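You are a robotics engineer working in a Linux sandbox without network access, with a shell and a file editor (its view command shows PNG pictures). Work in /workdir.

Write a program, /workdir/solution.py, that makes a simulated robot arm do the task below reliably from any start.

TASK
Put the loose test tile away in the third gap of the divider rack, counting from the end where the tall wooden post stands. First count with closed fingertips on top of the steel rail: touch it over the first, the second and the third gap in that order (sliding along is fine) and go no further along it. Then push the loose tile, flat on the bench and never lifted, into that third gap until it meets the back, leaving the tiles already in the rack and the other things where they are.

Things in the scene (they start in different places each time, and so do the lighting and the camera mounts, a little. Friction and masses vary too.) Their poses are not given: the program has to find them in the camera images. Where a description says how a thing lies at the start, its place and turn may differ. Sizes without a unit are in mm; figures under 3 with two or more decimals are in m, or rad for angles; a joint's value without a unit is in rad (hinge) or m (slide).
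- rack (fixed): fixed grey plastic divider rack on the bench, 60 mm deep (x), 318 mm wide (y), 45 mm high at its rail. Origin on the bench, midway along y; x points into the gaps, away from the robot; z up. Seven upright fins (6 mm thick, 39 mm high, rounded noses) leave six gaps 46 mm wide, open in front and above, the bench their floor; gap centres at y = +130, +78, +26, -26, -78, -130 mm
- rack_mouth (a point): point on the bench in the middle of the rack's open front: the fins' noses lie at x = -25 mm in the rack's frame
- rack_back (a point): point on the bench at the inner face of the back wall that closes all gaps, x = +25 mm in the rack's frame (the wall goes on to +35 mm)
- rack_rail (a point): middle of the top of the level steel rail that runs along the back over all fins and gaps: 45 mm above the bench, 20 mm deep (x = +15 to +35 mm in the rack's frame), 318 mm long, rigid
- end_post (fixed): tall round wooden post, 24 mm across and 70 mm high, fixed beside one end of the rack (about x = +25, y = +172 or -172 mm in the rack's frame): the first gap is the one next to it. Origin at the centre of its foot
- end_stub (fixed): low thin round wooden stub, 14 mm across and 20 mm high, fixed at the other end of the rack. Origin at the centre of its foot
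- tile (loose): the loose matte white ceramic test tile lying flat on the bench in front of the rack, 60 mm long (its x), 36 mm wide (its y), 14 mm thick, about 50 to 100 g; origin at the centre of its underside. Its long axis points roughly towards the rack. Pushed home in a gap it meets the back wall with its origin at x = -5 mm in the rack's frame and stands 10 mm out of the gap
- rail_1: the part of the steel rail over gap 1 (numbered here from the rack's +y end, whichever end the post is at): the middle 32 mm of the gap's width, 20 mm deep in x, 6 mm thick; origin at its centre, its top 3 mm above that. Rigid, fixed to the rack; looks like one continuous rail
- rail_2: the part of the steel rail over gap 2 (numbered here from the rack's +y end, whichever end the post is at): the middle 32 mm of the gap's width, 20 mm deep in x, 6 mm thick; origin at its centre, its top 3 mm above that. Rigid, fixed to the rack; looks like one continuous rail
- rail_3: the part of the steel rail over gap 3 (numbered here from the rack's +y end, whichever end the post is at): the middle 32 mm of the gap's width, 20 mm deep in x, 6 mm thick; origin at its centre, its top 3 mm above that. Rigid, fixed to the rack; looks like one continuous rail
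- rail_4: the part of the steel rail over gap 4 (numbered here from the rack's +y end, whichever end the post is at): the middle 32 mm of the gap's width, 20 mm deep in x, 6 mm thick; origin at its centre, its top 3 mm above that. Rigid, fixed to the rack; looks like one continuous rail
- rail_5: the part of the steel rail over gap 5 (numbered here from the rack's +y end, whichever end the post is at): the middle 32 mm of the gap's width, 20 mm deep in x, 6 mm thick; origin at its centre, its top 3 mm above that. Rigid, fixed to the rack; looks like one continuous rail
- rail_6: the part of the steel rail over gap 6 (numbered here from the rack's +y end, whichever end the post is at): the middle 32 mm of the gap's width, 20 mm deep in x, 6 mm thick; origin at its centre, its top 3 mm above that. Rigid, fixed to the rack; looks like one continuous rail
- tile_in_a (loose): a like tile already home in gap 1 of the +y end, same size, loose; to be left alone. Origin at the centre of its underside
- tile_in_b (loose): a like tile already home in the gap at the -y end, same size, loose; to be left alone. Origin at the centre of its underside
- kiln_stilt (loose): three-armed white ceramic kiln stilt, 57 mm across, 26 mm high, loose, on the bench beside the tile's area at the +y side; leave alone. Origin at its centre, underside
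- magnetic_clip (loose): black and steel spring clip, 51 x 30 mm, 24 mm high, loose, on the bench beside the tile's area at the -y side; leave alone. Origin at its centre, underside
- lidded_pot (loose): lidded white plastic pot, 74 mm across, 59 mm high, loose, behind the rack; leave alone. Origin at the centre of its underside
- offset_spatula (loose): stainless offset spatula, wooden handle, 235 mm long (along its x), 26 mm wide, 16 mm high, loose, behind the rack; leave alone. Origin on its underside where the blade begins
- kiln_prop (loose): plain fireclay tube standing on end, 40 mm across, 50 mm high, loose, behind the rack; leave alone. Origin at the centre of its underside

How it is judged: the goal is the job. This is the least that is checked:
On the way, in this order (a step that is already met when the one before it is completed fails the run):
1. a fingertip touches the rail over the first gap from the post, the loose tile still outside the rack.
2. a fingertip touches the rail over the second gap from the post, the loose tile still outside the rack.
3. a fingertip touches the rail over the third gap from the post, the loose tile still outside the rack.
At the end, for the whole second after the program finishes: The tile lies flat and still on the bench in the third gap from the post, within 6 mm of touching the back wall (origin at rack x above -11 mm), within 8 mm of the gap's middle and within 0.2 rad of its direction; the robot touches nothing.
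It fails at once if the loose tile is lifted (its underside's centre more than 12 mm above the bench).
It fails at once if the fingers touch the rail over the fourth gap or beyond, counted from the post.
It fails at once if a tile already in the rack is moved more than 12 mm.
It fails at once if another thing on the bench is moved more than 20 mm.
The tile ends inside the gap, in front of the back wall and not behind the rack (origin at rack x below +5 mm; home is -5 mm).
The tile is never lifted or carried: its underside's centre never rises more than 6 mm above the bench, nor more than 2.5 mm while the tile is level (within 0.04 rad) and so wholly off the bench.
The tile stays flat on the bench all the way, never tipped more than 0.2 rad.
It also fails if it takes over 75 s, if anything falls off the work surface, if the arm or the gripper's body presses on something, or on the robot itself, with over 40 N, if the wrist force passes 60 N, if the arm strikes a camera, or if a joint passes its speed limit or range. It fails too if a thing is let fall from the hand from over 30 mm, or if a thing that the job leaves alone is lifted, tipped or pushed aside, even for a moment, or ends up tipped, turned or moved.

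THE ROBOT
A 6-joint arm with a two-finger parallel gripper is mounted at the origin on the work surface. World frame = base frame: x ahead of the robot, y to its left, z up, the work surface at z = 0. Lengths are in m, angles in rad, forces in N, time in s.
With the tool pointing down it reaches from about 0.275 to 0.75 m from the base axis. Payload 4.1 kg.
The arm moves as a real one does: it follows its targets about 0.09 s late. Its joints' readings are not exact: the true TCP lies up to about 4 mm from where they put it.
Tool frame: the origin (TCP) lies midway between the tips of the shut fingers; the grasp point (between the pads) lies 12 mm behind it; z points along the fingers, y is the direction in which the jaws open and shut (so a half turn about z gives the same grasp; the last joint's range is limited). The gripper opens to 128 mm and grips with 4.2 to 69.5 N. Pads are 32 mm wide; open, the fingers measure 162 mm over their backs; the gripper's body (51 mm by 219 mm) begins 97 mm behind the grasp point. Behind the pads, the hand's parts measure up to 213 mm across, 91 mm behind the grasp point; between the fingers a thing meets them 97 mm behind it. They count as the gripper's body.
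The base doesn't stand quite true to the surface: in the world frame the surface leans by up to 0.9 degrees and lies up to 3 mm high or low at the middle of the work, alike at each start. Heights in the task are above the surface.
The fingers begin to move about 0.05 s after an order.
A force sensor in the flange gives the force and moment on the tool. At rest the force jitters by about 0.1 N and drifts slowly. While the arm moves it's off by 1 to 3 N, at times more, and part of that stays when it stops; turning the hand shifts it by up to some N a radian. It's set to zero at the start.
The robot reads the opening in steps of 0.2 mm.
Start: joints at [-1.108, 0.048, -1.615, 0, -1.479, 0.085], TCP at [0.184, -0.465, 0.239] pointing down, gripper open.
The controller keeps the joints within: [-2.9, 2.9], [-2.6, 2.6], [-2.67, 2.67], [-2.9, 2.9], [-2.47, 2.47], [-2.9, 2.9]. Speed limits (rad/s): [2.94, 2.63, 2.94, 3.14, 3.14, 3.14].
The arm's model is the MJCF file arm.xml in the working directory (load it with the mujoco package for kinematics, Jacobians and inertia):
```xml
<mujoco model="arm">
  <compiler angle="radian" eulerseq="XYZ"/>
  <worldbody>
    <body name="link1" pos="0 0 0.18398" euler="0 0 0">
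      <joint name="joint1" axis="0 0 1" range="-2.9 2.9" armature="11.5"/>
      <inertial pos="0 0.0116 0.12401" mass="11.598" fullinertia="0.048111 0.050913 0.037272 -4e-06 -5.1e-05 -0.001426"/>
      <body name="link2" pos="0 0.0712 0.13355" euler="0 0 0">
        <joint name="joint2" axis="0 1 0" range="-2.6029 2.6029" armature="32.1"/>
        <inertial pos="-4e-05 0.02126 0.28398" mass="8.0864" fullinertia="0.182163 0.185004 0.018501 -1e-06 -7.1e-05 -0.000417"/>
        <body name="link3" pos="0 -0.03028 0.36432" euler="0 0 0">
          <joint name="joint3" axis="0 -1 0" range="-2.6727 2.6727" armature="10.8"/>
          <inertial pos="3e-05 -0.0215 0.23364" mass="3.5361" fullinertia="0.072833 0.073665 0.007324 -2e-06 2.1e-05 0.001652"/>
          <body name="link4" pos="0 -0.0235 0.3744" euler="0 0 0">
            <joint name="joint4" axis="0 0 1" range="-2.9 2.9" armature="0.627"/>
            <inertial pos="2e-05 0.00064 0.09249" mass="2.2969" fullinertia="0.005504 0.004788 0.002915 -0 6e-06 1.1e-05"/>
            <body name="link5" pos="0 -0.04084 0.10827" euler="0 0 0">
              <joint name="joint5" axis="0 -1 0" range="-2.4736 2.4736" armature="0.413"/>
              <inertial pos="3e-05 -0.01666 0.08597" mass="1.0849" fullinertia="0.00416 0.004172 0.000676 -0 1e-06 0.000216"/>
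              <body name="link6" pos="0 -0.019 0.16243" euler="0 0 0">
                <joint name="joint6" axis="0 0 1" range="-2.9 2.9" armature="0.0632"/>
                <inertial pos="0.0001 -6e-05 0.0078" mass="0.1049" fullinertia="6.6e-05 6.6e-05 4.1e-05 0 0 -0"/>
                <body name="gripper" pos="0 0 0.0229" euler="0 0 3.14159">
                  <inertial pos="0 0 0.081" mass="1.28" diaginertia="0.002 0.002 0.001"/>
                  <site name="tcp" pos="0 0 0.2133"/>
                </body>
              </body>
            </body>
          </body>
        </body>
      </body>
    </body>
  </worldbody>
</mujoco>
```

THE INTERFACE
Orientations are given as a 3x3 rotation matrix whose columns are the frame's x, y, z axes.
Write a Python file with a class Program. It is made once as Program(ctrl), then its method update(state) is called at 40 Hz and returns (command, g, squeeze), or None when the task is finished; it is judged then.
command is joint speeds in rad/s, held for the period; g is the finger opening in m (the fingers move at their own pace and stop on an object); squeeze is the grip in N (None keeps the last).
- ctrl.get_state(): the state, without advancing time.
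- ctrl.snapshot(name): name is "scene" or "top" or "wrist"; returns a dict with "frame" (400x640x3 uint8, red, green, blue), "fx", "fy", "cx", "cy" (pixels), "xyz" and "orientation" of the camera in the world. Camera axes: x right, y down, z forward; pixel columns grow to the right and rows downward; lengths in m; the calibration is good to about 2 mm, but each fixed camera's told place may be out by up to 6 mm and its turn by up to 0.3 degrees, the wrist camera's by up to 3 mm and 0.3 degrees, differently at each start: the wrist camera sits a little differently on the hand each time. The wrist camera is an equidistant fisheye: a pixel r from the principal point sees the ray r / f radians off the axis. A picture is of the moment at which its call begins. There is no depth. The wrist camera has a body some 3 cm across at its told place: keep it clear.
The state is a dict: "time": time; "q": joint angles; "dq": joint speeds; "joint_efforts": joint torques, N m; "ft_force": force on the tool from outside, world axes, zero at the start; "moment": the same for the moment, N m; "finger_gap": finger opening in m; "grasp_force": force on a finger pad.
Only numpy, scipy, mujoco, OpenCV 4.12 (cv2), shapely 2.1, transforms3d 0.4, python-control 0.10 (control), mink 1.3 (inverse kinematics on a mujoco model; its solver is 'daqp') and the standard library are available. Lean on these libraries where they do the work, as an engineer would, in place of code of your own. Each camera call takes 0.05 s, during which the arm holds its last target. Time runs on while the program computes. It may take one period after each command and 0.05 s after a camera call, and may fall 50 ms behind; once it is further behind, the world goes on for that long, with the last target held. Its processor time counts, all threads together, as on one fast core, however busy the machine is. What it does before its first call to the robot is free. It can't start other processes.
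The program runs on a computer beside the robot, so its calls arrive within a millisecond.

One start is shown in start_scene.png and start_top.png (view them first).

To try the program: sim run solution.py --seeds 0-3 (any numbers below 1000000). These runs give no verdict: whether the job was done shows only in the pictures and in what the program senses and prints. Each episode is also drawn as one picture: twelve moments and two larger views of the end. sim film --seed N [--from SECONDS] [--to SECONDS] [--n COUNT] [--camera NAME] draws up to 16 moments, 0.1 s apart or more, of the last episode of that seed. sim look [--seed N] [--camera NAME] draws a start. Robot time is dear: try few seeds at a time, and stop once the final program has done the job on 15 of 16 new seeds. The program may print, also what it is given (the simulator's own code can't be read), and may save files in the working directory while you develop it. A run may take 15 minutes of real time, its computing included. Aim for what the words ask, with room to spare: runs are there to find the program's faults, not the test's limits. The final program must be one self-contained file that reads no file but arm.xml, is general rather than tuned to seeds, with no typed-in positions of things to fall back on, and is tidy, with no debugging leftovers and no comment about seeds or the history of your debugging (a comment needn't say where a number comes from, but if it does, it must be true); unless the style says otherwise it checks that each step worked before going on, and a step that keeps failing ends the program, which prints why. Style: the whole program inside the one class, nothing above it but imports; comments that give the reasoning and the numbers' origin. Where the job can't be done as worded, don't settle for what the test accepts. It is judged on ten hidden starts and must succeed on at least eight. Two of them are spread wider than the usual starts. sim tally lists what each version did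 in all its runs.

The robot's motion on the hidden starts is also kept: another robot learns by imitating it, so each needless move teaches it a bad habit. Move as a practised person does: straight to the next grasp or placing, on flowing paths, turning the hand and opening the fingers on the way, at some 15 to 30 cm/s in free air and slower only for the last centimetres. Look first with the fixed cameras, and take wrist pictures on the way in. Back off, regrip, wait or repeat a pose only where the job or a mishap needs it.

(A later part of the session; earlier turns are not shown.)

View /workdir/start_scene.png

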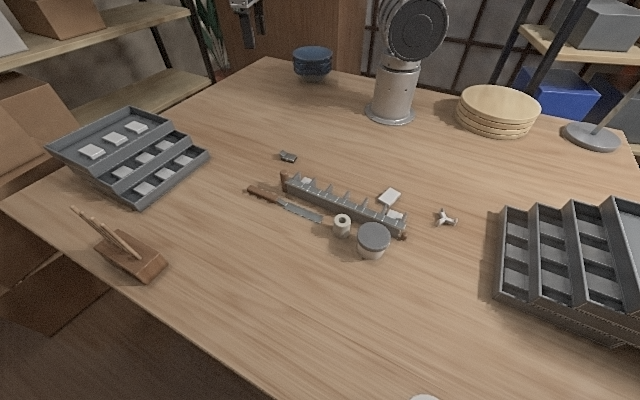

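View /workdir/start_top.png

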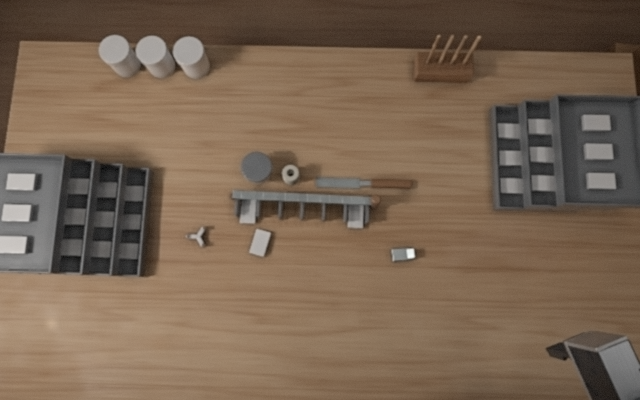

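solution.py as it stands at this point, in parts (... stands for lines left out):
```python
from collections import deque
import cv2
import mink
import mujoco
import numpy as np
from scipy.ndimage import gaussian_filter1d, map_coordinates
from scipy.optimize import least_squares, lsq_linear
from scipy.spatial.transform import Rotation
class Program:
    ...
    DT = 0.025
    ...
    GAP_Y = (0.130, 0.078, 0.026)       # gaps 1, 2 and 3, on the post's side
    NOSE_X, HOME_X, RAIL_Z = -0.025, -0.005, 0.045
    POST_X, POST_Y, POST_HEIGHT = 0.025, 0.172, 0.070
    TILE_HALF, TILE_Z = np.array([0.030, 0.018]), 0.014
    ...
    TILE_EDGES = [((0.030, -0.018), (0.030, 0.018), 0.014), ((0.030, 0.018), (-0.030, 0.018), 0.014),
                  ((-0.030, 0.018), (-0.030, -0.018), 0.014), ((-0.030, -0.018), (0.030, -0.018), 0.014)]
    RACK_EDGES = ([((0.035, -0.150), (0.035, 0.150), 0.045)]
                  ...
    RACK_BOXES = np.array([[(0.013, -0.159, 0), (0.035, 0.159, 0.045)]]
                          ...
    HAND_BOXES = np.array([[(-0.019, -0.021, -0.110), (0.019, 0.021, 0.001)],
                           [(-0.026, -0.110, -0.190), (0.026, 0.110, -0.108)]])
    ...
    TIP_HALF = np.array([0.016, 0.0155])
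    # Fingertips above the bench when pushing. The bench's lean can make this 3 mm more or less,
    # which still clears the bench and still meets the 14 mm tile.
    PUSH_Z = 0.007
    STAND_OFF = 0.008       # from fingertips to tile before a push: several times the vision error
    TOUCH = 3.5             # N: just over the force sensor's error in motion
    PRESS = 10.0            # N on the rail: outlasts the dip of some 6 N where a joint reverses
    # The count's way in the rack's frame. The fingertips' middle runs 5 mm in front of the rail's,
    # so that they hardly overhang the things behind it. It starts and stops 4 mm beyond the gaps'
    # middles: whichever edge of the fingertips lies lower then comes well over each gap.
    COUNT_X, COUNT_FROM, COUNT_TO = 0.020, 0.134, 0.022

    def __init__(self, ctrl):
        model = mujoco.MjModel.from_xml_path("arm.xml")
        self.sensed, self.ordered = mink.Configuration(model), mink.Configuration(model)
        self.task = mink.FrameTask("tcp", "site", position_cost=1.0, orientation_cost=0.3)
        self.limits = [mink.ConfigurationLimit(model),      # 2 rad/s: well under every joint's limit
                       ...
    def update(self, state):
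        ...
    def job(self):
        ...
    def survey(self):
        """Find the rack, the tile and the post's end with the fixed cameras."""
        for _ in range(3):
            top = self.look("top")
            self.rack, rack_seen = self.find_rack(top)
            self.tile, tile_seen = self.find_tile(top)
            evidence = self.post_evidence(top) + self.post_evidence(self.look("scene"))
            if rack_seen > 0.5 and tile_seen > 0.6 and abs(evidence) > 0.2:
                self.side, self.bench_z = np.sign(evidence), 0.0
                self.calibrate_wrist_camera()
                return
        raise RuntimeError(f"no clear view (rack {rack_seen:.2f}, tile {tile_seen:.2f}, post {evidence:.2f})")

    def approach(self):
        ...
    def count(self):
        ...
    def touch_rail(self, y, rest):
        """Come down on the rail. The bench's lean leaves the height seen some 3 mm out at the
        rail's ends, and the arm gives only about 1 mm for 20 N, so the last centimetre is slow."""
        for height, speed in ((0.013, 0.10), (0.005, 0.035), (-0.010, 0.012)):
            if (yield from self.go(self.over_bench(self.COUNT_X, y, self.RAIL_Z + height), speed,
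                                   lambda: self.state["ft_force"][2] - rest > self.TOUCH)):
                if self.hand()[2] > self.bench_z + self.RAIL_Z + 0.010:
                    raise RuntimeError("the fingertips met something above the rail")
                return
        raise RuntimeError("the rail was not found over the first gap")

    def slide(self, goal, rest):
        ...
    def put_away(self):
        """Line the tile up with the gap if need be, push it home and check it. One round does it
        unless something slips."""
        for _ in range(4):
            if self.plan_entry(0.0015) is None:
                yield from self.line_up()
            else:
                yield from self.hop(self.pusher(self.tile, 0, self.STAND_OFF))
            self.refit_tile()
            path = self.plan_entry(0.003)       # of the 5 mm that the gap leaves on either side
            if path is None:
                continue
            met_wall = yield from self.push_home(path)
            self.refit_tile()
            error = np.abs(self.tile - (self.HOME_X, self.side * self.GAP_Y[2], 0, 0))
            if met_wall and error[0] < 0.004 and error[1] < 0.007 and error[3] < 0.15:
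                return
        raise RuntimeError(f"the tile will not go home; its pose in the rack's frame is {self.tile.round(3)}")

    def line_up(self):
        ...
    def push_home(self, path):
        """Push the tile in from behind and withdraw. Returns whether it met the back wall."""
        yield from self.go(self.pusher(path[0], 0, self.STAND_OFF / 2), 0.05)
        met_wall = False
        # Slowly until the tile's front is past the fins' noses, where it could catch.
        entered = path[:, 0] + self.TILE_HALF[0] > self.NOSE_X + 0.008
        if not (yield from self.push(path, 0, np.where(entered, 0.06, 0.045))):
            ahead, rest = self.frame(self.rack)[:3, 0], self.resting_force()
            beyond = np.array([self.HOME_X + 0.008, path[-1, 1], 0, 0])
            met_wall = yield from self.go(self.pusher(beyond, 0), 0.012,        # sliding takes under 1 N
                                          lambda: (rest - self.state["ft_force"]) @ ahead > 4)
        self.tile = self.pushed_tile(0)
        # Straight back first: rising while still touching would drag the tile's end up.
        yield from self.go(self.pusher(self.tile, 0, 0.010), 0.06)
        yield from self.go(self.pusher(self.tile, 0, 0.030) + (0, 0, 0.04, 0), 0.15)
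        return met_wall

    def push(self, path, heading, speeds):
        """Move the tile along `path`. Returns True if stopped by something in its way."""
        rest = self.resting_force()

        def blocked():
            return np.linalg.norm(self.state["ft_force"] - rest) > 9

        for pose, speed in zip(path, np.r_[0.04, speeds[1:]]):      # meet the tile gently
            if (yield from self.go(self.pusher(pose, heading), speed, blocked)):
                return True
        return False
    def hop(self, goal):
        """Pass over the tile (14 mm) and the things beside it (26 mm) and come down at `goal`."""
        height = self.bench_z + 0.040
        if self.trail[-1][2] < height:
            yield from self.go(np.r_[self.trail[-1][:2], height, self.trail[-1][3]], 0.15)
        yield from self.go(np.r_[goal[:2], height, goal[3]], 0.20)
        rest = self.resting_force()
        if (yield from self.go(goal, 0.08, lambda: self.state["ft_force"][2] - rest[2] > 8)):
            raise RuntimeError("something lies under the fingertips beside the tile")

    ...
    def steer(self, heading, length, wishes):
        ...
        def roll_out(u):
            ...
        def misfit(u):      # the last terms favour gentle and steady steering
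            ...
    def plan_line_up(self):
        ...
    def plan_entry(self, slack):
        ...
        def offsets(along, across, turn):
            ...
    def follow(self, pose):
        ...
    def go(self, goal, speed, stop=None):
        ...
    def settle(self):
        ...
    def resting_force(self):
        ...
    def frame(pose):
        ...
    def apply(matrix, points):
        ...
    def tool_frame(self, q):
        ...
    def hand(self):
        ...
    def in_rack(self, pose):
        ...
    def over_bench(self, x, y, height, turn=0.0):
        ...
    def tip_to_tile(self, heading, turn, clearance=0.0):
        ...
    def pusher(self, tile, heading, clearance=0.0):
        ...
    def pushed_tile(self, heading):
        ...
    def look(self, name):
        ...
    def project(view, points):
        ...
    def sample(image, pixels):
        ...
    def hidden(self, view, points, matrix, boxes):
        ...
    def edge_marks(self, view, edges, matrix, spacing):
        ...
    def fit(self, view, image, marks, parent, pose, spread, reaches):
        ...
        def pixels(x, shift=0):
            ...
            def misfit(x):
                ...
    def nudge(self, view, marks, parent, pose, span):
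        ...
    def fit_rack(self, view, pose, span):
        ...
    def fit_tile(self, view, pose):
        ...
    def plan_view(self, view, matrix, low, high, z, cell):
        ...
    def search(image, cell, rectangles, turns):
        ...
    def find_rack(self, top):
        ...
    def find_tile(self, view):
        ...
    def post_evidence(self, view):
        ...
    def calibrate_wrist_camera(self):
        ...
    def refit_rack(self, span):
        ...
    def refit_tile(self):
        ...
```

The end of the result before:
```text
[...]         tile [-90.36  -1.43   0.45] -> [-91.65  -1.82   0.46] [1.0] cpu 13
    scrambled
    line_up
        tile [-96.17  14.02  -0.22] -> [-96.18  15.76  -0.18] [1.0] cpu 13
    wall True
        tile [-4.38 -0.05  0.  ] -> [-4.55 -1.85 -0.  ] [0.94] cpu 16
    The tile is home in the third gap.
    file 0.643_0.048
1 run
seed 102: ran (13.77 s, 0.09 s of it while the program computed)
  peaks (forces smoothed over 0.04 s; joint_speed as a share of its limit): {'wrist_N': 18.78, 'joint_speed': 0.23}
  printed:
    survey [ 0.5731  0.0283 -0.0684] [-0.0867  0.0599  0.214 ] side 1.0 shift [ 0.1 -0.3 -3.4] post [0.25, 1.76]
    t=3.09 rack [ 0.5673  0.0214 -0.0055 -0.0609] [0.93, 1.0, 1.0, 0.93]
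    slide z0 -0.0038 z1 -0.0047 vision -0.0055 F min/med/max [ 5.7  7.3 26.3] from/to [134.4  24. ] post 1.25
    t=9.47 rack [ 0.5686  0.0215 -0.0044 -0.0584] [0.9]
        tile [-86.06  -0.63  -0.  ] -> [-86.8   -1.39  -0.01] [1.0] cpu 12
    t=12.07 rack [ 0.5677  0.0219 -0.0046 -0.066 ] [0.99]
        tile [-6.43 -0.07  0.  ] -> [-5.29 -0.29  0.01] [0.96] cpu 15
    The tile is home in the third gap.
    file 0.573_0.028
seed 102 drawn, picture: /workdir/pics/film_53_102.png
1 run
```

```bash
cd /workdir; python - <<'E'
s=open('solution.py').read()
def rep(a,b):
    global s
    assert s.count(a)==1,a
    s=s.replace(a,b)
rep("""It starts and stops 4 mm beyond the gaps'
    # middles: whichever edge of the fingertips lies lower then comes well over each gap.
    COUNT_X, COUNT_FROM, COUNT_TO = 0.020, 0.134, 0.022""","""It starts and stops 5 and 6 mm beyond the
    # gaps' middles: whichever edge of the fingertips lies lower then comes well over each gap,
    # and the leading edge still ends over gap 3.
    COUNT_X, COUNT_FROM, COUNT_TO = 0.020, 0.135, 0.020""")
rep('''rail's ends, and the arm gives only about 1 mm for 20 N, so the last centimetre is slow."""
        for height, speed in ((0.013, 0.10), (0.005, 0.035), (-0.010, 0.012)):''','''rail's ends, and the arm gives only about 1 mm for 20 N, so the last centimetre is slow.
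        The faster stages, where the sensor is noisier, stop only for a firm contact."""
        for height, speed, force in ((0.014, 0.10, self.PRESS), (0.006, 0.035, self.PRESS),
                                     (-0.010, 0.011, self.TOUCH)):''')
rep('[2] - rest > self.TOUCH)):','[2] - rest > force)):')
rep('''Returns whether it met the back wall."""''','''Returns whether it was felt to stop."""''')
rep('''        met_wall = False
''','')
rep('''        if not (yield from self.push(path, 0, np.where(entered, 0.06, 0.045))):
''','''        stopped = yield from self.push(path, 0, np.where(entered, 0.06, 0.045))
        if not stopped:     # feel for the back wall; sliding a 100 g tile takes only about 1 N
''')
rep('''            met_wall = yield from self.go(self.pusher(beyond, 0), 0.012,        # sliding takes under 1 N
                                          lambda: (rest - self.state["ft_force"]) @ ahead > 4)''','''            stopped = yield from self.go(self.pusher(beyond, 0), 0.012,
                                         lambda: (rest - self.state["ft_force"]) @ ahead > self.TOUCH)''')
rep("        return met_wall","        return stopped")
rep("met_wall = yield from self.push_home(path)","stopped = yield from self.push_home(path)")
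rep("            if met_wall and error[0] < 0.004 and error[1] < 0.007 and error[3] < 0.15:","            # Inside the task's 6 mm, 8 mm and 0.2 rad by more than the vision error.\n            if stopped and error[0] < 0.003 and error[1] < 0.0065 and error[3] < 0.15:")
rep('''        def blocked():
''','''        def blocked():      # more than the sensor's error in motion and its shift as the hand turns
''')
rep("rest[2] > 8)","rest[2] > self.PRESS)")
rep('''            if rack_seen > 0.5 and''','''            # A true fit confirms three quarters of the marks or more; a post scores 0.4 or more.
            if rack_seen > 0.5 and''')
open('solution.py','w').write(s)
E
awk 'length>120' solution.py; sed -n 1,235p solution.py; sim run solution.py --seeds 2000-2007
```

```text
from collections import deque

import cv2
import mink
import mujoco
import numpy as np
from scipy.ndimage import gaussian_filter1d, map_coordinates
from scipy.optimize import least_squares, lsq_linear
from scipy.spatial.transform import Rotation


class Program:
    """Count three gaps along the rail, then push the loose tile into the third.

    The shut fingertips form a flat-sided block about 32 mm square. A flat side bears on the tile
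    along a line, so the tile keeps the hand's heading and can be steered: first from the side
    until it is in line with the gap, then from behind. The tile is never gripped.

    A pose is (x, y, z, turn about z): the rack's and the downward hand's in the world, the
    tile's in the rack's frame. Each step is a generator that yields joint speeds.
    """

    DT = 0.025

    # Sizes from the task description.
    GAP_Y = (0.130, 0.078, 0.026)       # gaps 1, 2 and 3, on the post's side
    NOSE_X, HOME_X, RAIL_Z = -0.025, -0.005, 0.045
    POST_X, POST_Y, POST_HEIGHT = 0.025, 0.172, 0.070
    TILE_HALF, TILE_Z = np.array([0.030, 0.018]), 0.014

    # Edges of top faces as (from, to, height), the face on the left. Those beside the racked
    # tiles and the posts have no bench behind them and are left out.
    TILE_EDGES = [((0.030, -0.018), (0.030, 0.018), 0.014), ((0.030, 0.018), (-0.030, 0.018), 0.014),
                  ((-0.030, 0.018), (-0.030, -0.018), 0.014), ((-0.030, -0.018), (0.030, -0.018), 0.014)]
    RACK_EDGES = ([((0.035, -0.150), (0.035, 0.150), 0.045)]
                  + [((0.015, y + 0.018), (0.015, y - 0.018), 0.045) for y in (-0.078, -0.026, 0.026, 0.078)]
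                  + [((0.008, y + 0.003), (-0.020, y + 0.003), 0.039) for y in (-0.104, -0.052, 0, 0.052)]
                  + [((-0.020, y - 0.003), (0.008, y - 0.003), 0.039) for y in (-0.052, 0, 0.052, 0.104)])

    # Boxes (lowest corner, highest corner) that can hide an edge: the fins and rail in the rack's
    # frame; the shut fingers, with 3 mm to spare, and the gripper's body in the tool frame.
    RACK_BOXES = np.array([[(0.013, -0.159, 0), (0.035, 0.159, 0.045)]]
                          + [[(-0.026, 0.052 * i - 0.004, 0), (0.025, 0.052 * i + 0.004, 0.039)] for i in range(-3, 4)])
    HAND_BOXES = np.array([[(-0.019, -0.021, -0.110), (0.019, 0.021, 0.001)],
                           [(-0.026, -0.110, -0.190), (0.026, 0.110, -0.108)]])

    # Half size of the shut fingertips: in x half the given pad width, in y a finger's thickness
    # as measured in wrist pictures.
    TIP_HALF = np.array([0.016, 0.0155])
    # Fingertips above the bench when pushing. The bench's lean can make this 3 mm more or less,
    # which still clears the bench and still meets the 14 mm tile.
    PUSH_Z = 0.007
    STAND_OFF = 0.008       # from fingertips to tile before a push: several times the vision error
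    TOUCH = 3.5             # N: just over the force sensor's error in motion
    PRESS = 10.0            # N on the rail: outlasts the dip of some 6 N where a joint reverses
    # The count's way in the rack's frame. The fingertips' middle runs 5 mm in front of the rail's,
    # so that they hardly overhang the things behind it. It starts and stops 5 and 6 mm beyond the
    # gaps' middles: whichever edge of the fingertips lies lower then comes well over each gap,
    # and the leading edge still ends over gap 3.
    COUNT_X, COUNT_FROM, COUNT_TO = 0.020, 0.135, 0.020

    def __init__(self, ctrl):
        model = mujoco.MjModel.from_xml_path("arm.xml")
        self.sensed, self.ordered = mink.Configuration(model), mink.Configuration(model)
        self.task = mink.FrameTask("tcp", "site", position_cost=1.0, orientation_cost=0.3)
        self.limits = [mink.ConfigurationLimit(model),      # 2 rad/s: well under every joint's limit
                       mink.VelocityLimit(model, {f"joint{i}": 2.0 for i in range(1, 7)})]
        self.ctrl, self.state = ctrl, ctrl.get_state()
        self.ordered.update(self.state["q"])
        # The hand follows a 0.3 s weighted mean of the way points, which rounds corners and
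        # ramps speeds, so that one move flows into the next.
        self.weights = np.hanning(14)[1:-1] / np.hanning(14).sum()
        self.trail = deque([self.hand()] * len(self.weights), maxlen=len(self.weights))
        self.orders = deque([self.hand()], maxlen=5)        # the oldest is 0.1 s old: the arm's lag
        self.forces = deque([self.state["ft_force"]], maxlen=8)
        self.camera_shift = np.zeros(3)     # true less told place of the wrist camera, tool frame
        self.rack = self.tile = self.side = self.bench_z = None
        self.steps = self.job()

    def update(self, state):
        self.state = state
        self.forces.append(state["ft_force"])
        speeds = next(self.steps, None)
        return None if speeds is None else (speeds, 0.0, 20.0)      # the fingers stay shut throughout

    # ------------------------------------------------------------------- the job

    def job(self):
        try:
            self.survey()
            yield from self.approach()
            yield from self.count()
            yield from self.put_away()
            print("The tile is home in the third gap.")
        except RuntimeError as reason:
            print("Stopped:", reason)
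            clear = self.trail[-1].copy()
            clear[2] = max(clear[2], self.POST_HEIGHT)
            yield from self.go(clear, 0.10)
        yield from self.settle()

    def survey(self):
        """Find the rack, the tile and the post's end with the fixed cameras."""
        for _ in range(3):
            top = self.look("top")
            self.rack, rack_seen = self.find_rack(top)
            self.tile, tile_seen = self.find_tile(top)
            evidence = self.post_evidence(top) + self.post_evidence(self.look("scene"))
            # A true fit confirms three quarters of the marks or more; a post scores 0.4 or more.
            if rack_seen > 0.5 and tile_seen > 0.6 and abs(evidence) > 0.2:
                self.side, self.bench_z = np.sign(evidence), 0.0
                self.calibrate_wrist_camera()
                return
        raise RuntimeError(f"no clear view (rack {rack_seen:.2f}, tile {tile_seen:.2f}, post {evidence:.2f})")

    def approach(self):
        """Fly to above gap 1, shutting and turning the hand, and take a wrist picture on the way in."""
        # Until that picture is in, keep above the post and 10 mm further from it.
        above = self.over_bench(self.COUNT_X, self.side * (self.COUNT_FROM - 0.010), self.POST_HEIGHT + 0.015)
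        way = (above - self.trail[-1])[:2]
        yield from self.go(above + np.r_[-0.06 * way / np.linalg.norm(way), 0.025, 0], 0.28)
        yield from self.go(above, 0.17)
        view = self.refit_rack(0.018)       # the top camera, joints and bench together can be this far out
        if self.side * self.post_evidence(view) < -0.2:
            raise RuntimeError("the cameras disagree about the post's end")
        self.bench_z = self.rack[2]

    def count(self):
        """Touch the rail over gap 1, slide along it over gap 2 to gap 3, and lift off. Count again
        if it was not felt for 0.1 s over the middle 32 mm of each gap."""
        first, last = self.side * self.COUNT_FROM, self.side * self.COUNT_TO
        for again in (False, True):
            if again:
                yield from self.go(self.over_bench(self.COUNT_X, first, self.RAIL_Z + 0.016), 0.15)
            rest = self.resting_force()[2]
            yield from self.touch_rail(first, rest)
            felt = yield from self.slide(self.over_bench(self.COUNT_X, last, 0), rest)
            self.bench_z = self.hand()[2] - self.RAIL_Z
            yield from self.go(self.over_bench(self.COUNT_X - 0.004, last, self.RAIL_Z + 0.016), 0.12)
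            if all((np.abs(felt - self.side * y) < 0.016).sum() * self.DT >= 0.1 for y in self.GAP_Y):
                return
        raise RuntimeError("the rail was not felt over each of the three gaps")

    def touch_rail(self, y, rest):
        """Come down on the rail. The bench's lean leaves the height seen some 3 mm out at the
        rail's ends, and the arm gives only about 1 mm for 20 N, so the last centimetre is slow.
        The faster stages, where the sensor is noisier, stop only for a firm contact."""
        for height, speed, force in ((0.014, 0.10, self.PRESS), (0.006, 0.035, self.PRESS),
                                     (-0.010, 0.011, self.TOUCH)):
            if (yield from self.go(self.over_bench(self.COUNT_X, y, self.RAIL_Z + height), speed,
                                   lambda: self.state["ft_force"][2] - rest > force)):
                if self.hand()[2] > self.bench_z + self.RAIL_Z + 0.010:
                    raise RuntimeError("the fingertips met something above the rail")
                return
        raise RuntimeError("the rail was not found over the first gap")

    def slide(self, goal, rest):
        """Slide level to `goal`, pressing down. Returns the rack's y at each moment of contact."""
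        start, felt = self.trail[-1], []
        z = start[2]
        duration = np.hypot(*(goal - start)[:2]) / 0.06
        for t in np.arange(-0.1, duration + 0.1, self.DT):      # 0.1 s either way for the arm's lag
            force = self.state["ft_force"][2] - rest
            if force > self.TOUCH:
                felt.append(self.in_rack(self.hand())[1])
            # 0.3 mm/s for each N too much: at 20 N/mm this settles in 0.17 s, about twice the lag.
            z += np.clip(0.0003 * (force - self.PRESS), -0.01, 0.01) * self.DT
            pose = start + (goal - start) * (1 - np.cos(np.pi * np.clip(t / duration, 0, 1))) / 2
            pose[2] = z
            self.trail.extend([pose] * len(self.trail))
            yield self.follow(pose)
        return np.array(felt)

    def put_away(self):
        """Line the tile up with the gap if need be, push it home and check it. One round does it
        unless something slips."""
        for _ in range(4):
            if self.plan_entry(0.0015) is None:
                yield from self.line_up()
            else:
                yield from self.hop(self.pusher(self.tile, 0, self.STAND_OFF))
            self.refit_tile()
            path = self.plan_entry(0.003)       # of the 5 mm that the gap leaves on either side
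            if path is None:
                continue
            stopped = yield from self.push_home(path)
            self.refit_tile()
            error = np.abs(self.tile - (self.HOME_X, self.side * self.GAP_Y[2], 0, 0))
            # Inside the task's 6 mm, 8 mm and 0.2 rad by more than the vision error.
            if stopped and error[0] < 0.003 and error[1] < 0.0065 and error[3] < 0.15:
                return
        raise RuntimeError(f"the tile will not go home; its pose in the rack's frame is {self.tile.round(3)}")

    def line_up(self):
        """Push the tile's long side until it faces the gap, then go round the corner behind it."""
        heading, path = self.plan_line_up()
        yield from self.hop(self.pusher(path[0], heading, self.STAND_OFF))
        yield from self.push(path, heading, np.full(len(path), 0.09))
        yield from self.settle()
        self.tile = self.pushed_tile(heading)
        beside, behind = (self.pusher(self.tile, h, self.STAND_OFF) for h in (heading, 0))
        middle = self.over_bench(*self.tile[:2], self.PUSH_Z, self.tile[3])
        yield from self.go(beside, 0.08)
        yield from self.go(beside + behind - middle, 0.15)
        yield from self.go(behind, 0.12)

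    def push_home(self, path):
        """Push the tile in from behind and withdraw. Returns whether it was felt to stop."""
        yield from self.go(self.pusher(path[0], 0, self.STAND_OFF / 2), 0.05)
        # Slowly until the tile's front is past the fins' noses, where it could catch.
        entered = path[:, 0] + self.TILE_HALF[0] > self.NOSE_X + 0.008
        stopped = yield from self.push(path, 0, np.where(entered, 0.06, 0.045))
        if not stopped:     # feel for the back wall; sliding a 100 g tile takes only about 1 N
            ahead, rest = self.frame(self.rack)[:3, 0], self.resting_force()
            beyond = np.array([self.HOME_X + 0.008, path[-1, 1], 0, 0])
            stopped = yield from self.go(self.pusher(beyond, 0), 0.012,
                                         lambda: (rest - self.state["ft_force"]) @ ahead > self.TOUCH)
        self.tile = self.pushed_tile(0)
        # Straight back first: rising while still touching would drag the tile's end up.
        yield from self.go(self.pusher(self.tile, 0, 0.010), 0.06)
        yield from self.go(self.pusher(self.tile, 0, 0.030) + (0, 0, 0.04, 0), 0.15)
        return stopped

    def push(self, path, heading, speeds):
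        """Move the tile along `path`. Returns True if stopped by something in its way."""
        rest = self.resting_force()

        def blocked():      # more than the sensor's error in motion and its shift as the hand turns
            return np.linalg.norm(self.state["ft_force"] - rest) > 9

        for pose, speed in zip(path, np.r_[0.04, speeds[1:]]):      # meet the tile gently
            if (yield from self.go(self.pusher(pose, heading), speed, blocked)):
                return True
        return False

seed 2000: ran (13.62 s, 0.05 s of it while the program computed)
  peaks (forces smoothed over 0.04 s; joint_speed as a share of its limit): {'wrist_N': 17.3, 'joint_speed': 0.26}
  printed:
    The tile is home in the third gap.
seed 2001: ran (14.28 s, 0.06 s of it while the program computed)
  peaks (forces smoothed over 0.04 s; joint_speed as a share of its limit): {'wrist_N': 16.41, 'joint_speed': 0.2}
  printed:
    The tile is home in the third gap.
seed 2002: ran (14.92 s)
  peaks (forces smoothed over 0.04 s; joint_speed as a share of its limit): {'wrist_N': 18.84, 'joint_speed': 0.26}
  printed:
    The tile is home in the third gap.
seed 2003: ran (14.25 s, 0.05 s of it while the program computed)
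  peaks (forces smoothed over 0.04 s; joint_speed as a share of its limit): {'wrist_N': 16.83, 'joint_speed': 0.23}
  printed:
    The tile is home in the third gap.
seed 2004: ran (14.27 s)
  peaks (forces smoothed over 0.04 s; joint_speed as a share of its limit): {'wrist_N': 14.95, 'joint_speed': 0.23}
  printed:
    The tile is home in the third gap.
seed 2005: ran (13.35 s)
  peaks (forces smoothed over 0.04 s; joint_speed as a share of its limit): {'wrist_N': 16.55, 'joint_speed': 0.22}
  printed:
    The tile is home in the third gap.
seed 2006: ran (14.1 s)
  peaks (forces smoothed over 0.04 s; joint_speed as a share of its limit): {'wrist_N': 19.35, 'joint_speed': 0.24}
  printed:
    The tile is home in the third gap.
seed 2007: ran (14.26 s, 0.06 s of it while the program computed)
  peaks (forces smoothed over 0.04 s; joint_speed as a share of its limit): {'wrist_N': 15.58, 'joint_speed': 0.2}
  printed:
    The tile is home in the third gap.
seed 2000 drawn, picture: /workdir/pics/film_61_2000.png
seed 2001 drawn, picture: /workdir/pics/film_61_2001.png
seed 2002 drawn, picture: /workdir/pics/film_61_2002.png
seed 2003 drawn, picture: /workdir/pics/film_61_2003.png
seed 2004 drawn, picture: /workdir/pics/film_61_2004.png
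seed 2005 drawn, picture: /workdir/pics/film_61_2005.png
seed 2006 drawn, picture: /workdir/pics/film_61_2006.png
seed 2007 drawn, picture: /workdir/pics/film_61_2007.png
8 run
```

```bash
cd /workdir; cat > dev/ends.py <<'E'
import sys,glob,cv2,numpy as np
o=[]
for s in range(int(sys.argv[1]),int(sys.argv[1])+8):
    im=cv2.imread(glob.glob(f'pics/film_*_{s}.png')[0])
    a,b=im[0:225,0:300],im[450:675,900:1200]
    z=lambda x:cv2.resize(x[70:190,60:220],(360,270),interpolation=cv2.INTER_CUBIC)
    o.append(np.hstack([im[675:945,0:600],z(a),z(b)]))
cv2.imwrite('pics/m.png',np.vstack([np.hstack(o[i:i+2]) for i in range(0,8,2)]))
E
python dev/ends.py 2000; sim film --seed 2002 --from 3 --to 13.5 --n 16 --camera wrist
```

View /workdir/pics/m.png

```text
picture: /workdir/pics/part_0_2002.png
```

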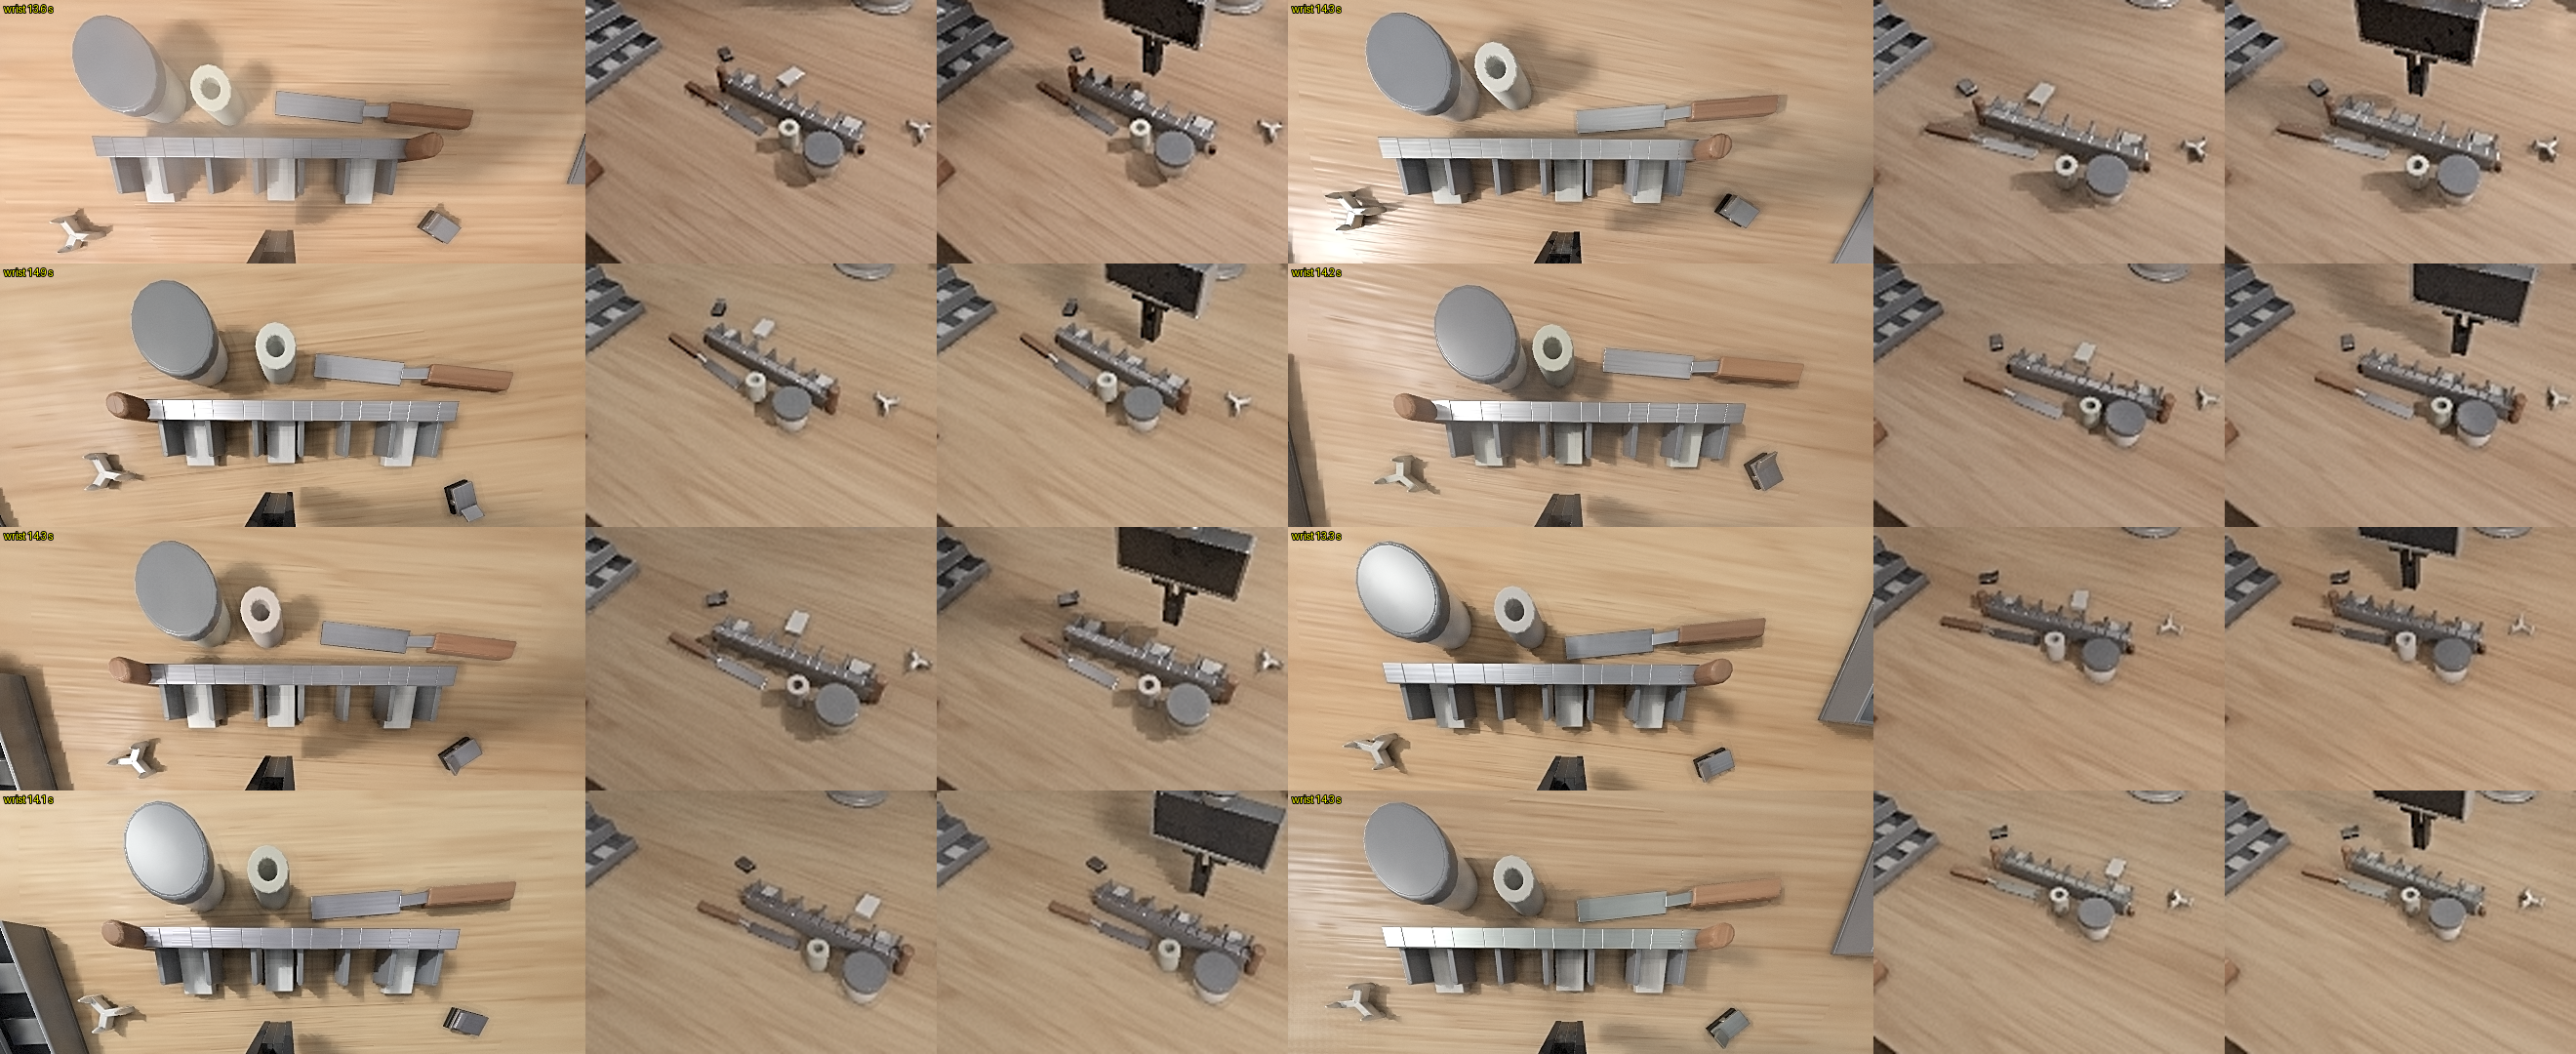

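View /workdir/pics/part_0_2002.png

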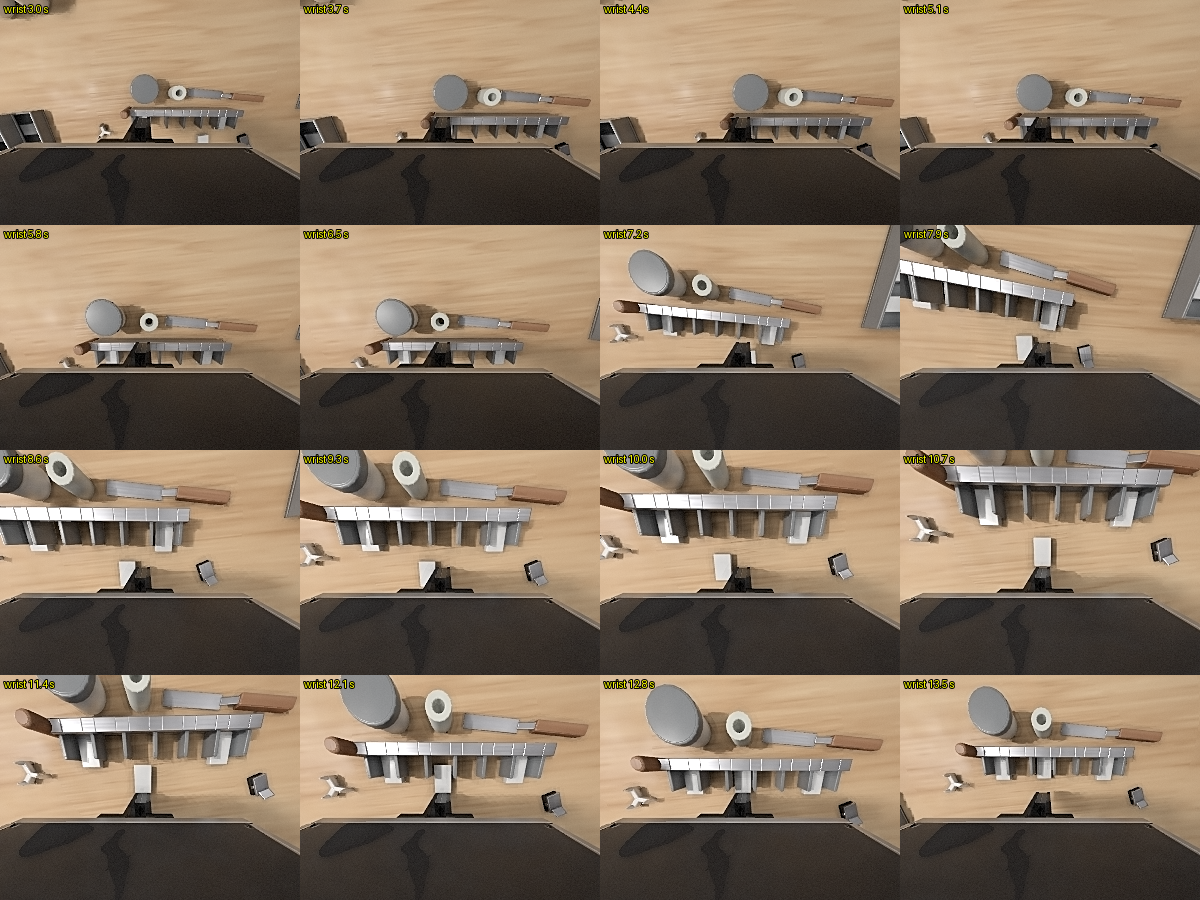

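```bash
cd /workdir; sim run solution.py --seeds 2008-2015 | grep -v -e drawn -e printed; python dev/ends.py 2008; sim tally solution.py; sim tally | tail -30
```

View /workdir/pics/m.png

```text
seed 2008: ran (14.0 s)
  peaks (forces smoothed over 0.04 s; joint_speed as a share of its limit): {'wrist_N': 15.23, 'joint_speed': 0.23}
    The tile is home in the third gap.
seed 2009: ran (11.9 s, 0.05 s of it while the program computed)
  peaks (forces smoothed over 0.04 s; joint_speed as a share of its limit): {'wrist_N': 16.99, 'joint_speed': 0.23}
    The tile is home in the third gap.
seed 2010: ran (13.52 s, 0.05 s of it while the program computed)
  peaks (forces smoothed over 0.04 s; joint_speed as a share of its limit): {'wrist_N': 16.3, 'joint_speed': 0.23}
    The tile is home in the third gap.
seed 2011: ran (14.7 s, 0.05 s of it while the program computed)
  peaks (forces smoothed over 0.04 s; joint_speed as a share of its limit): {'wrist_N': 15.37, 'joint_speed': 0.2}
    The tile is home in the third gap.
seed 2012: ran (12.9 s, 0.05 s of it while the program computed)
  peaks (forces smoothed over 0.04 s; joint_speed as a share of its limit): {'wrist_N': 16.62, 'joint_speed': 0.23}
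    The tile is home in the third gap.
seed 2013: ran (13.71 s, 0.06 s of it while the program computed)
  peaks (forces smoothed over 0.04 s; joint_speed as a share of its limit): {'wrist_N': 18.82, 'joint_speed': 0.22}
    The tile is home in the third gap.
seed 2014: ran (15.0 s, 0.05 s of it while the program computed)
  peaks (forces smoothed over 0.04 s; joint_speed as a share of its limit): {'wrist_N': 13.11, 'joint_speed': 0.24}
    The tile is home in the third gap.
seed 2015: ran (13.85 s)
  peaks (forces smoothed over 0.04 s; joint_speed as a share of its limit): {'wrist_N': 16.51, 'joint_speed': 0.23}
    The tile is home in the third gap.
8 run
versions 1-3: 10 runs
version 4, dev/dbg.py: 1 runs, on seeds 0; peak wrist force 14 N, highest fall 0 mm, largest shift of a thing to be left alone 0 mm
version 5, dev/dbg.py: 1 runs, on seeds 0; peak wrist force 63 N, highest fall 0 mm, largest shift of a thing to be left alone 0 mm
version 6, dev/dbg.py: 1 runs, on seeds 0; peak wrist force 14 N, highest fall 0 mm, largest shift of a thing to be left alone 0 mm
version 7, dev/dbg.py: 4 runs, on seeds 1-4; peak wrist force 19 N, highest fall 0 mm, largest shift of a thing to be left alone 0 mm
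version 8, dev/cap.py: 30 runs, on seeds 100-129; peak wrist force 0 N, highest fall 0 mm, largest shift of a thing to be left alone 0 mm
version 9, dev/dbg2.py: 1 runs, on seeds 0; peak wrist force 15 N, highest fall 0 mm, largest shift of a thing to be left alone 0 mm
version 10, dev/dbg2.py: 1 runs, on seeds 1; peak wrist force 15 N, highest fall 0 mm, largest shift of a thing to be left alone 0 mm
version 11, dev/dbg2.py: 1 runs, on seeds 2; peak wrist force 15 N, highest fall 0 mm, largest shift of a thing to be left alone 0 mm
version 12, dev/dbg2.py: 1 runs, on seeds 1; peak wrist force 16 N, highest fall 0 mm, largest shift of a thing to be left alone 0 mm
version 13, dev/dbg2.py: 1 runs, on seeds 3; peak wrist force 14 N, highest fall 0 mm, largest shift of a thing to be left alone 0 mm
version 14, dev/dbg.py: 1 runs, on seeds 102; peak wrist force 19 N, highest fall 0 mm, largest shift of a thing to be left alone 0 mm
version 15, solution.py as it stands: 16 runs, on seeds 2000-2015; peak wrist force 19 N, highest fall 0 mm, largest shift of a thing to be left alone 0 mm
versions 1-3: 10 runs
version 4, dev/dbg.py: 1 runs, on seeds 0; peak wrist force 14 N, highest fall 0 mm, largest shift of a thing to be left alone 0 mm
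version 5, dev/dbg.py: 1 runs, on seeds 0; peak wrist force 63 N, highest fall 0 mm, largest shift of a thing to be left alone 0 mm
version 6, dev/dbg.py: 1 runs, on seeds 0; peak wrist force 14 N, highest fall 0 mm, largest shift of a thing to be left alone 0 mm
version 7, dev/dbg.py: 4 runs, on seeds 1-4; peak wrist force 19 N, highest fall 0 mm, largest shift of a thing to be left alone 0 mm
version 8, dev/cap.py: 30 runs, on seeds 100-129; peak wrist force 0 N, highest fall 0 mm, largest shift of a thing to be left alone 0 mm
version 9, dev/dbg2.py: 1 runs, on seeds 0; peak wrist force 15 N, highest fall 0 mm, largest shift of a thing to be left alone 0 mm
version 10, dev/dbg2.py: 1 runs, on seeds 1; peak wrist force 15 N, highest fall 0 mm, largest shift of a thing to be left alone 0 mm
version 11, dev/dbg2.py: 1 runs, on seeds 2; peak wrist force 15 N, highest fall 0 mm, largest shift of a thing to be left alone 0 mm
version 12, dev/dbg2.py: 1 runs, on seeds 1; peak wrist force 16 N, highest fall 0 mm, largest shift of a thing to be left alone 0 mm
version 13, dev/dbg2.py: 1 runs, on seeds 3; peak wrist force 14 N, highest fall 0 mm, largest shift of a thing to be left alone 0 mm
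version 14, dev/dbg.py: 1 runs, on seeds 102; peak wrist force 19 N, highest fall 0 mm, largest shift of a thing to be left alone 0 mm
version 15, solution.py as it stands: 16 runs, on seeds 2000-2015; peak wrist force 19 N, highest fall 0 mm, largest shift of a thing to be left alone 0 mm
```

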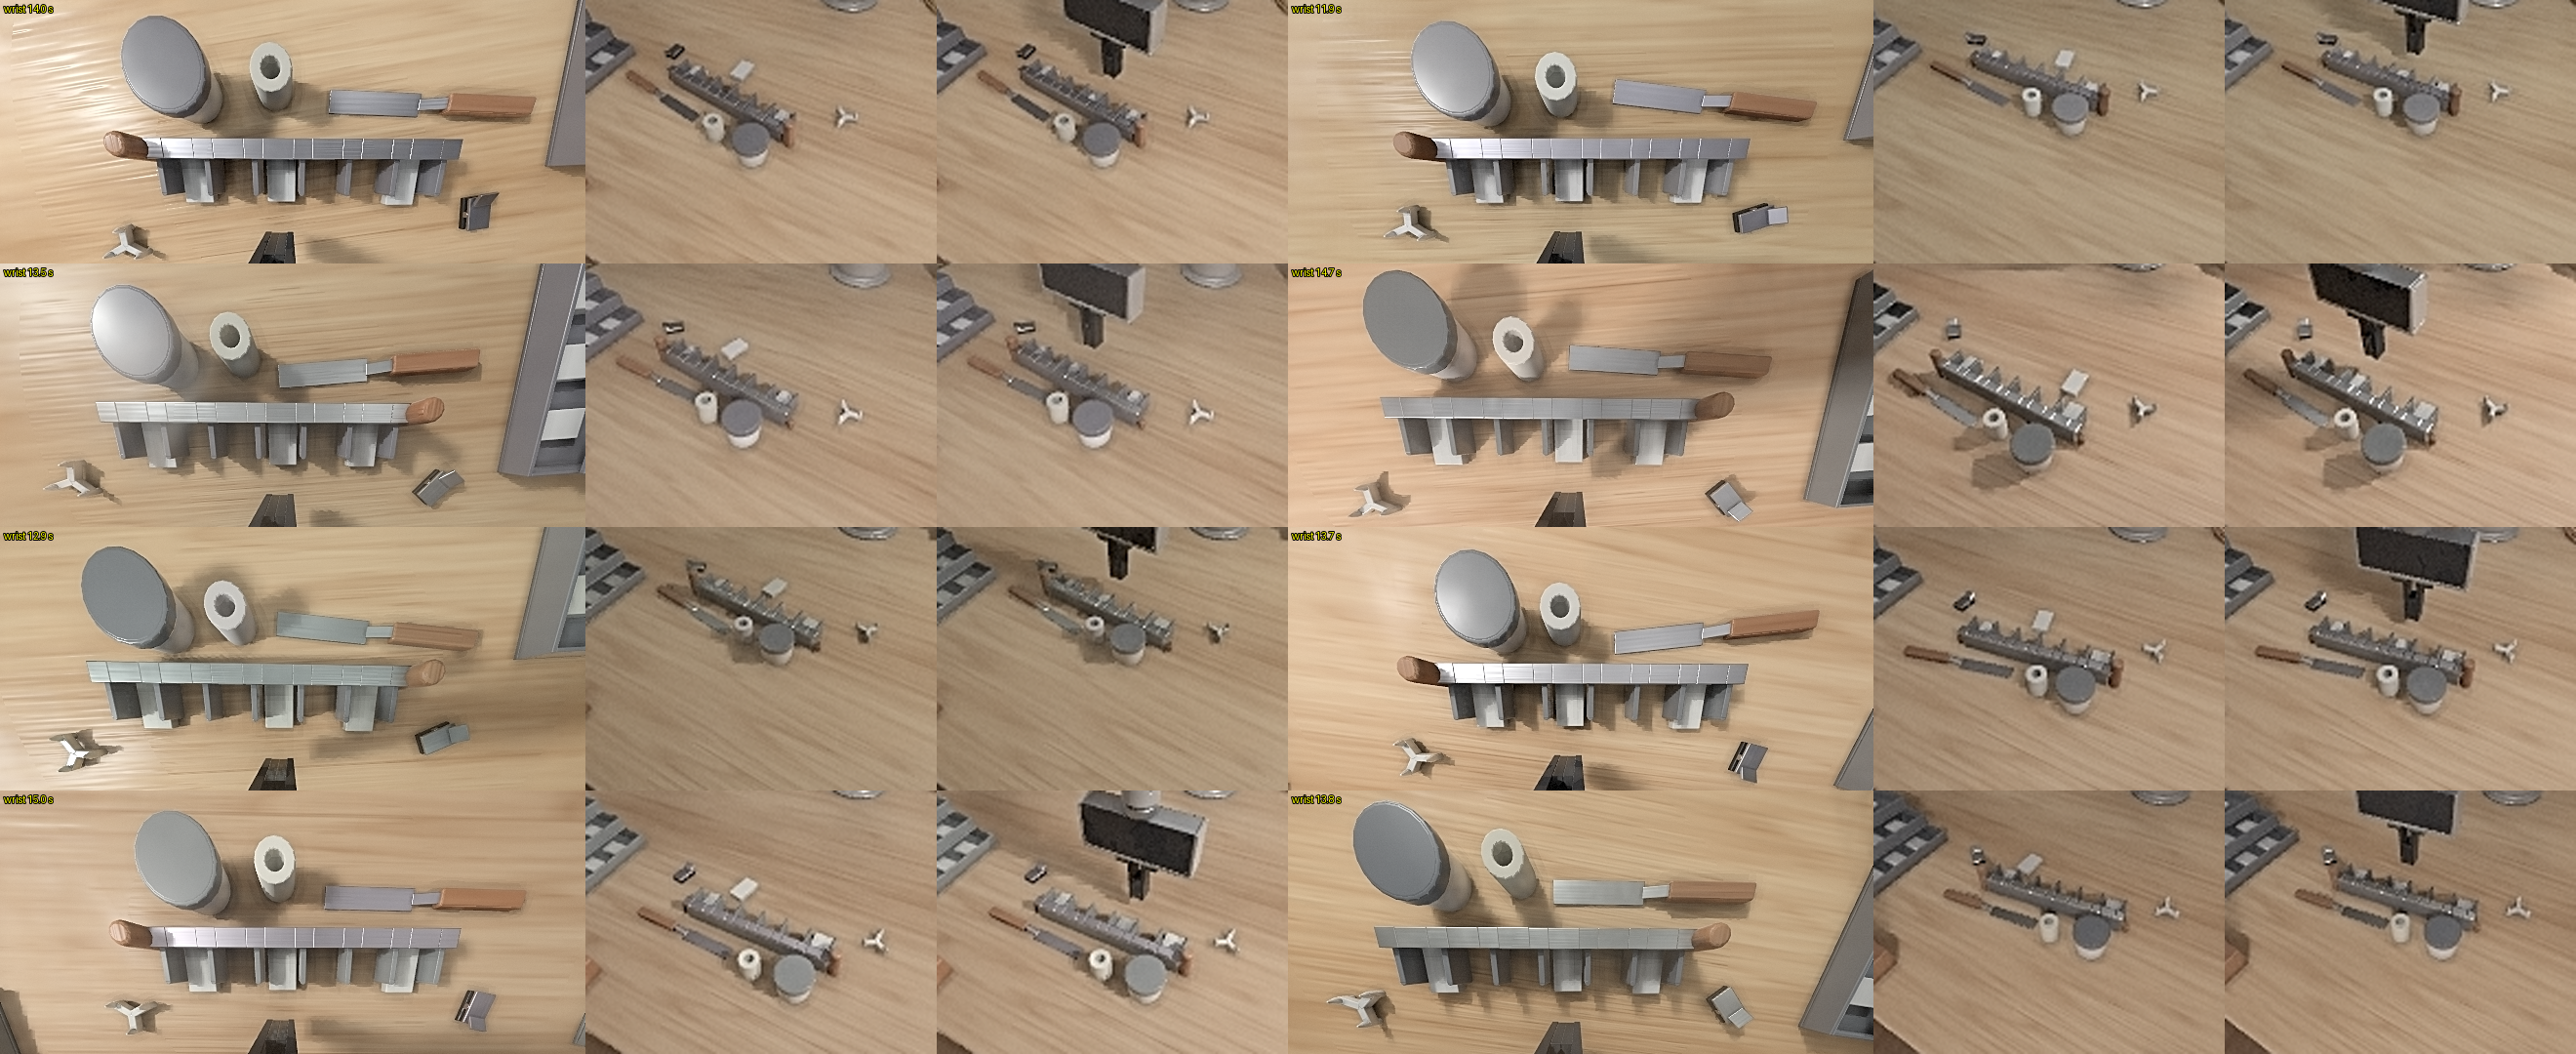

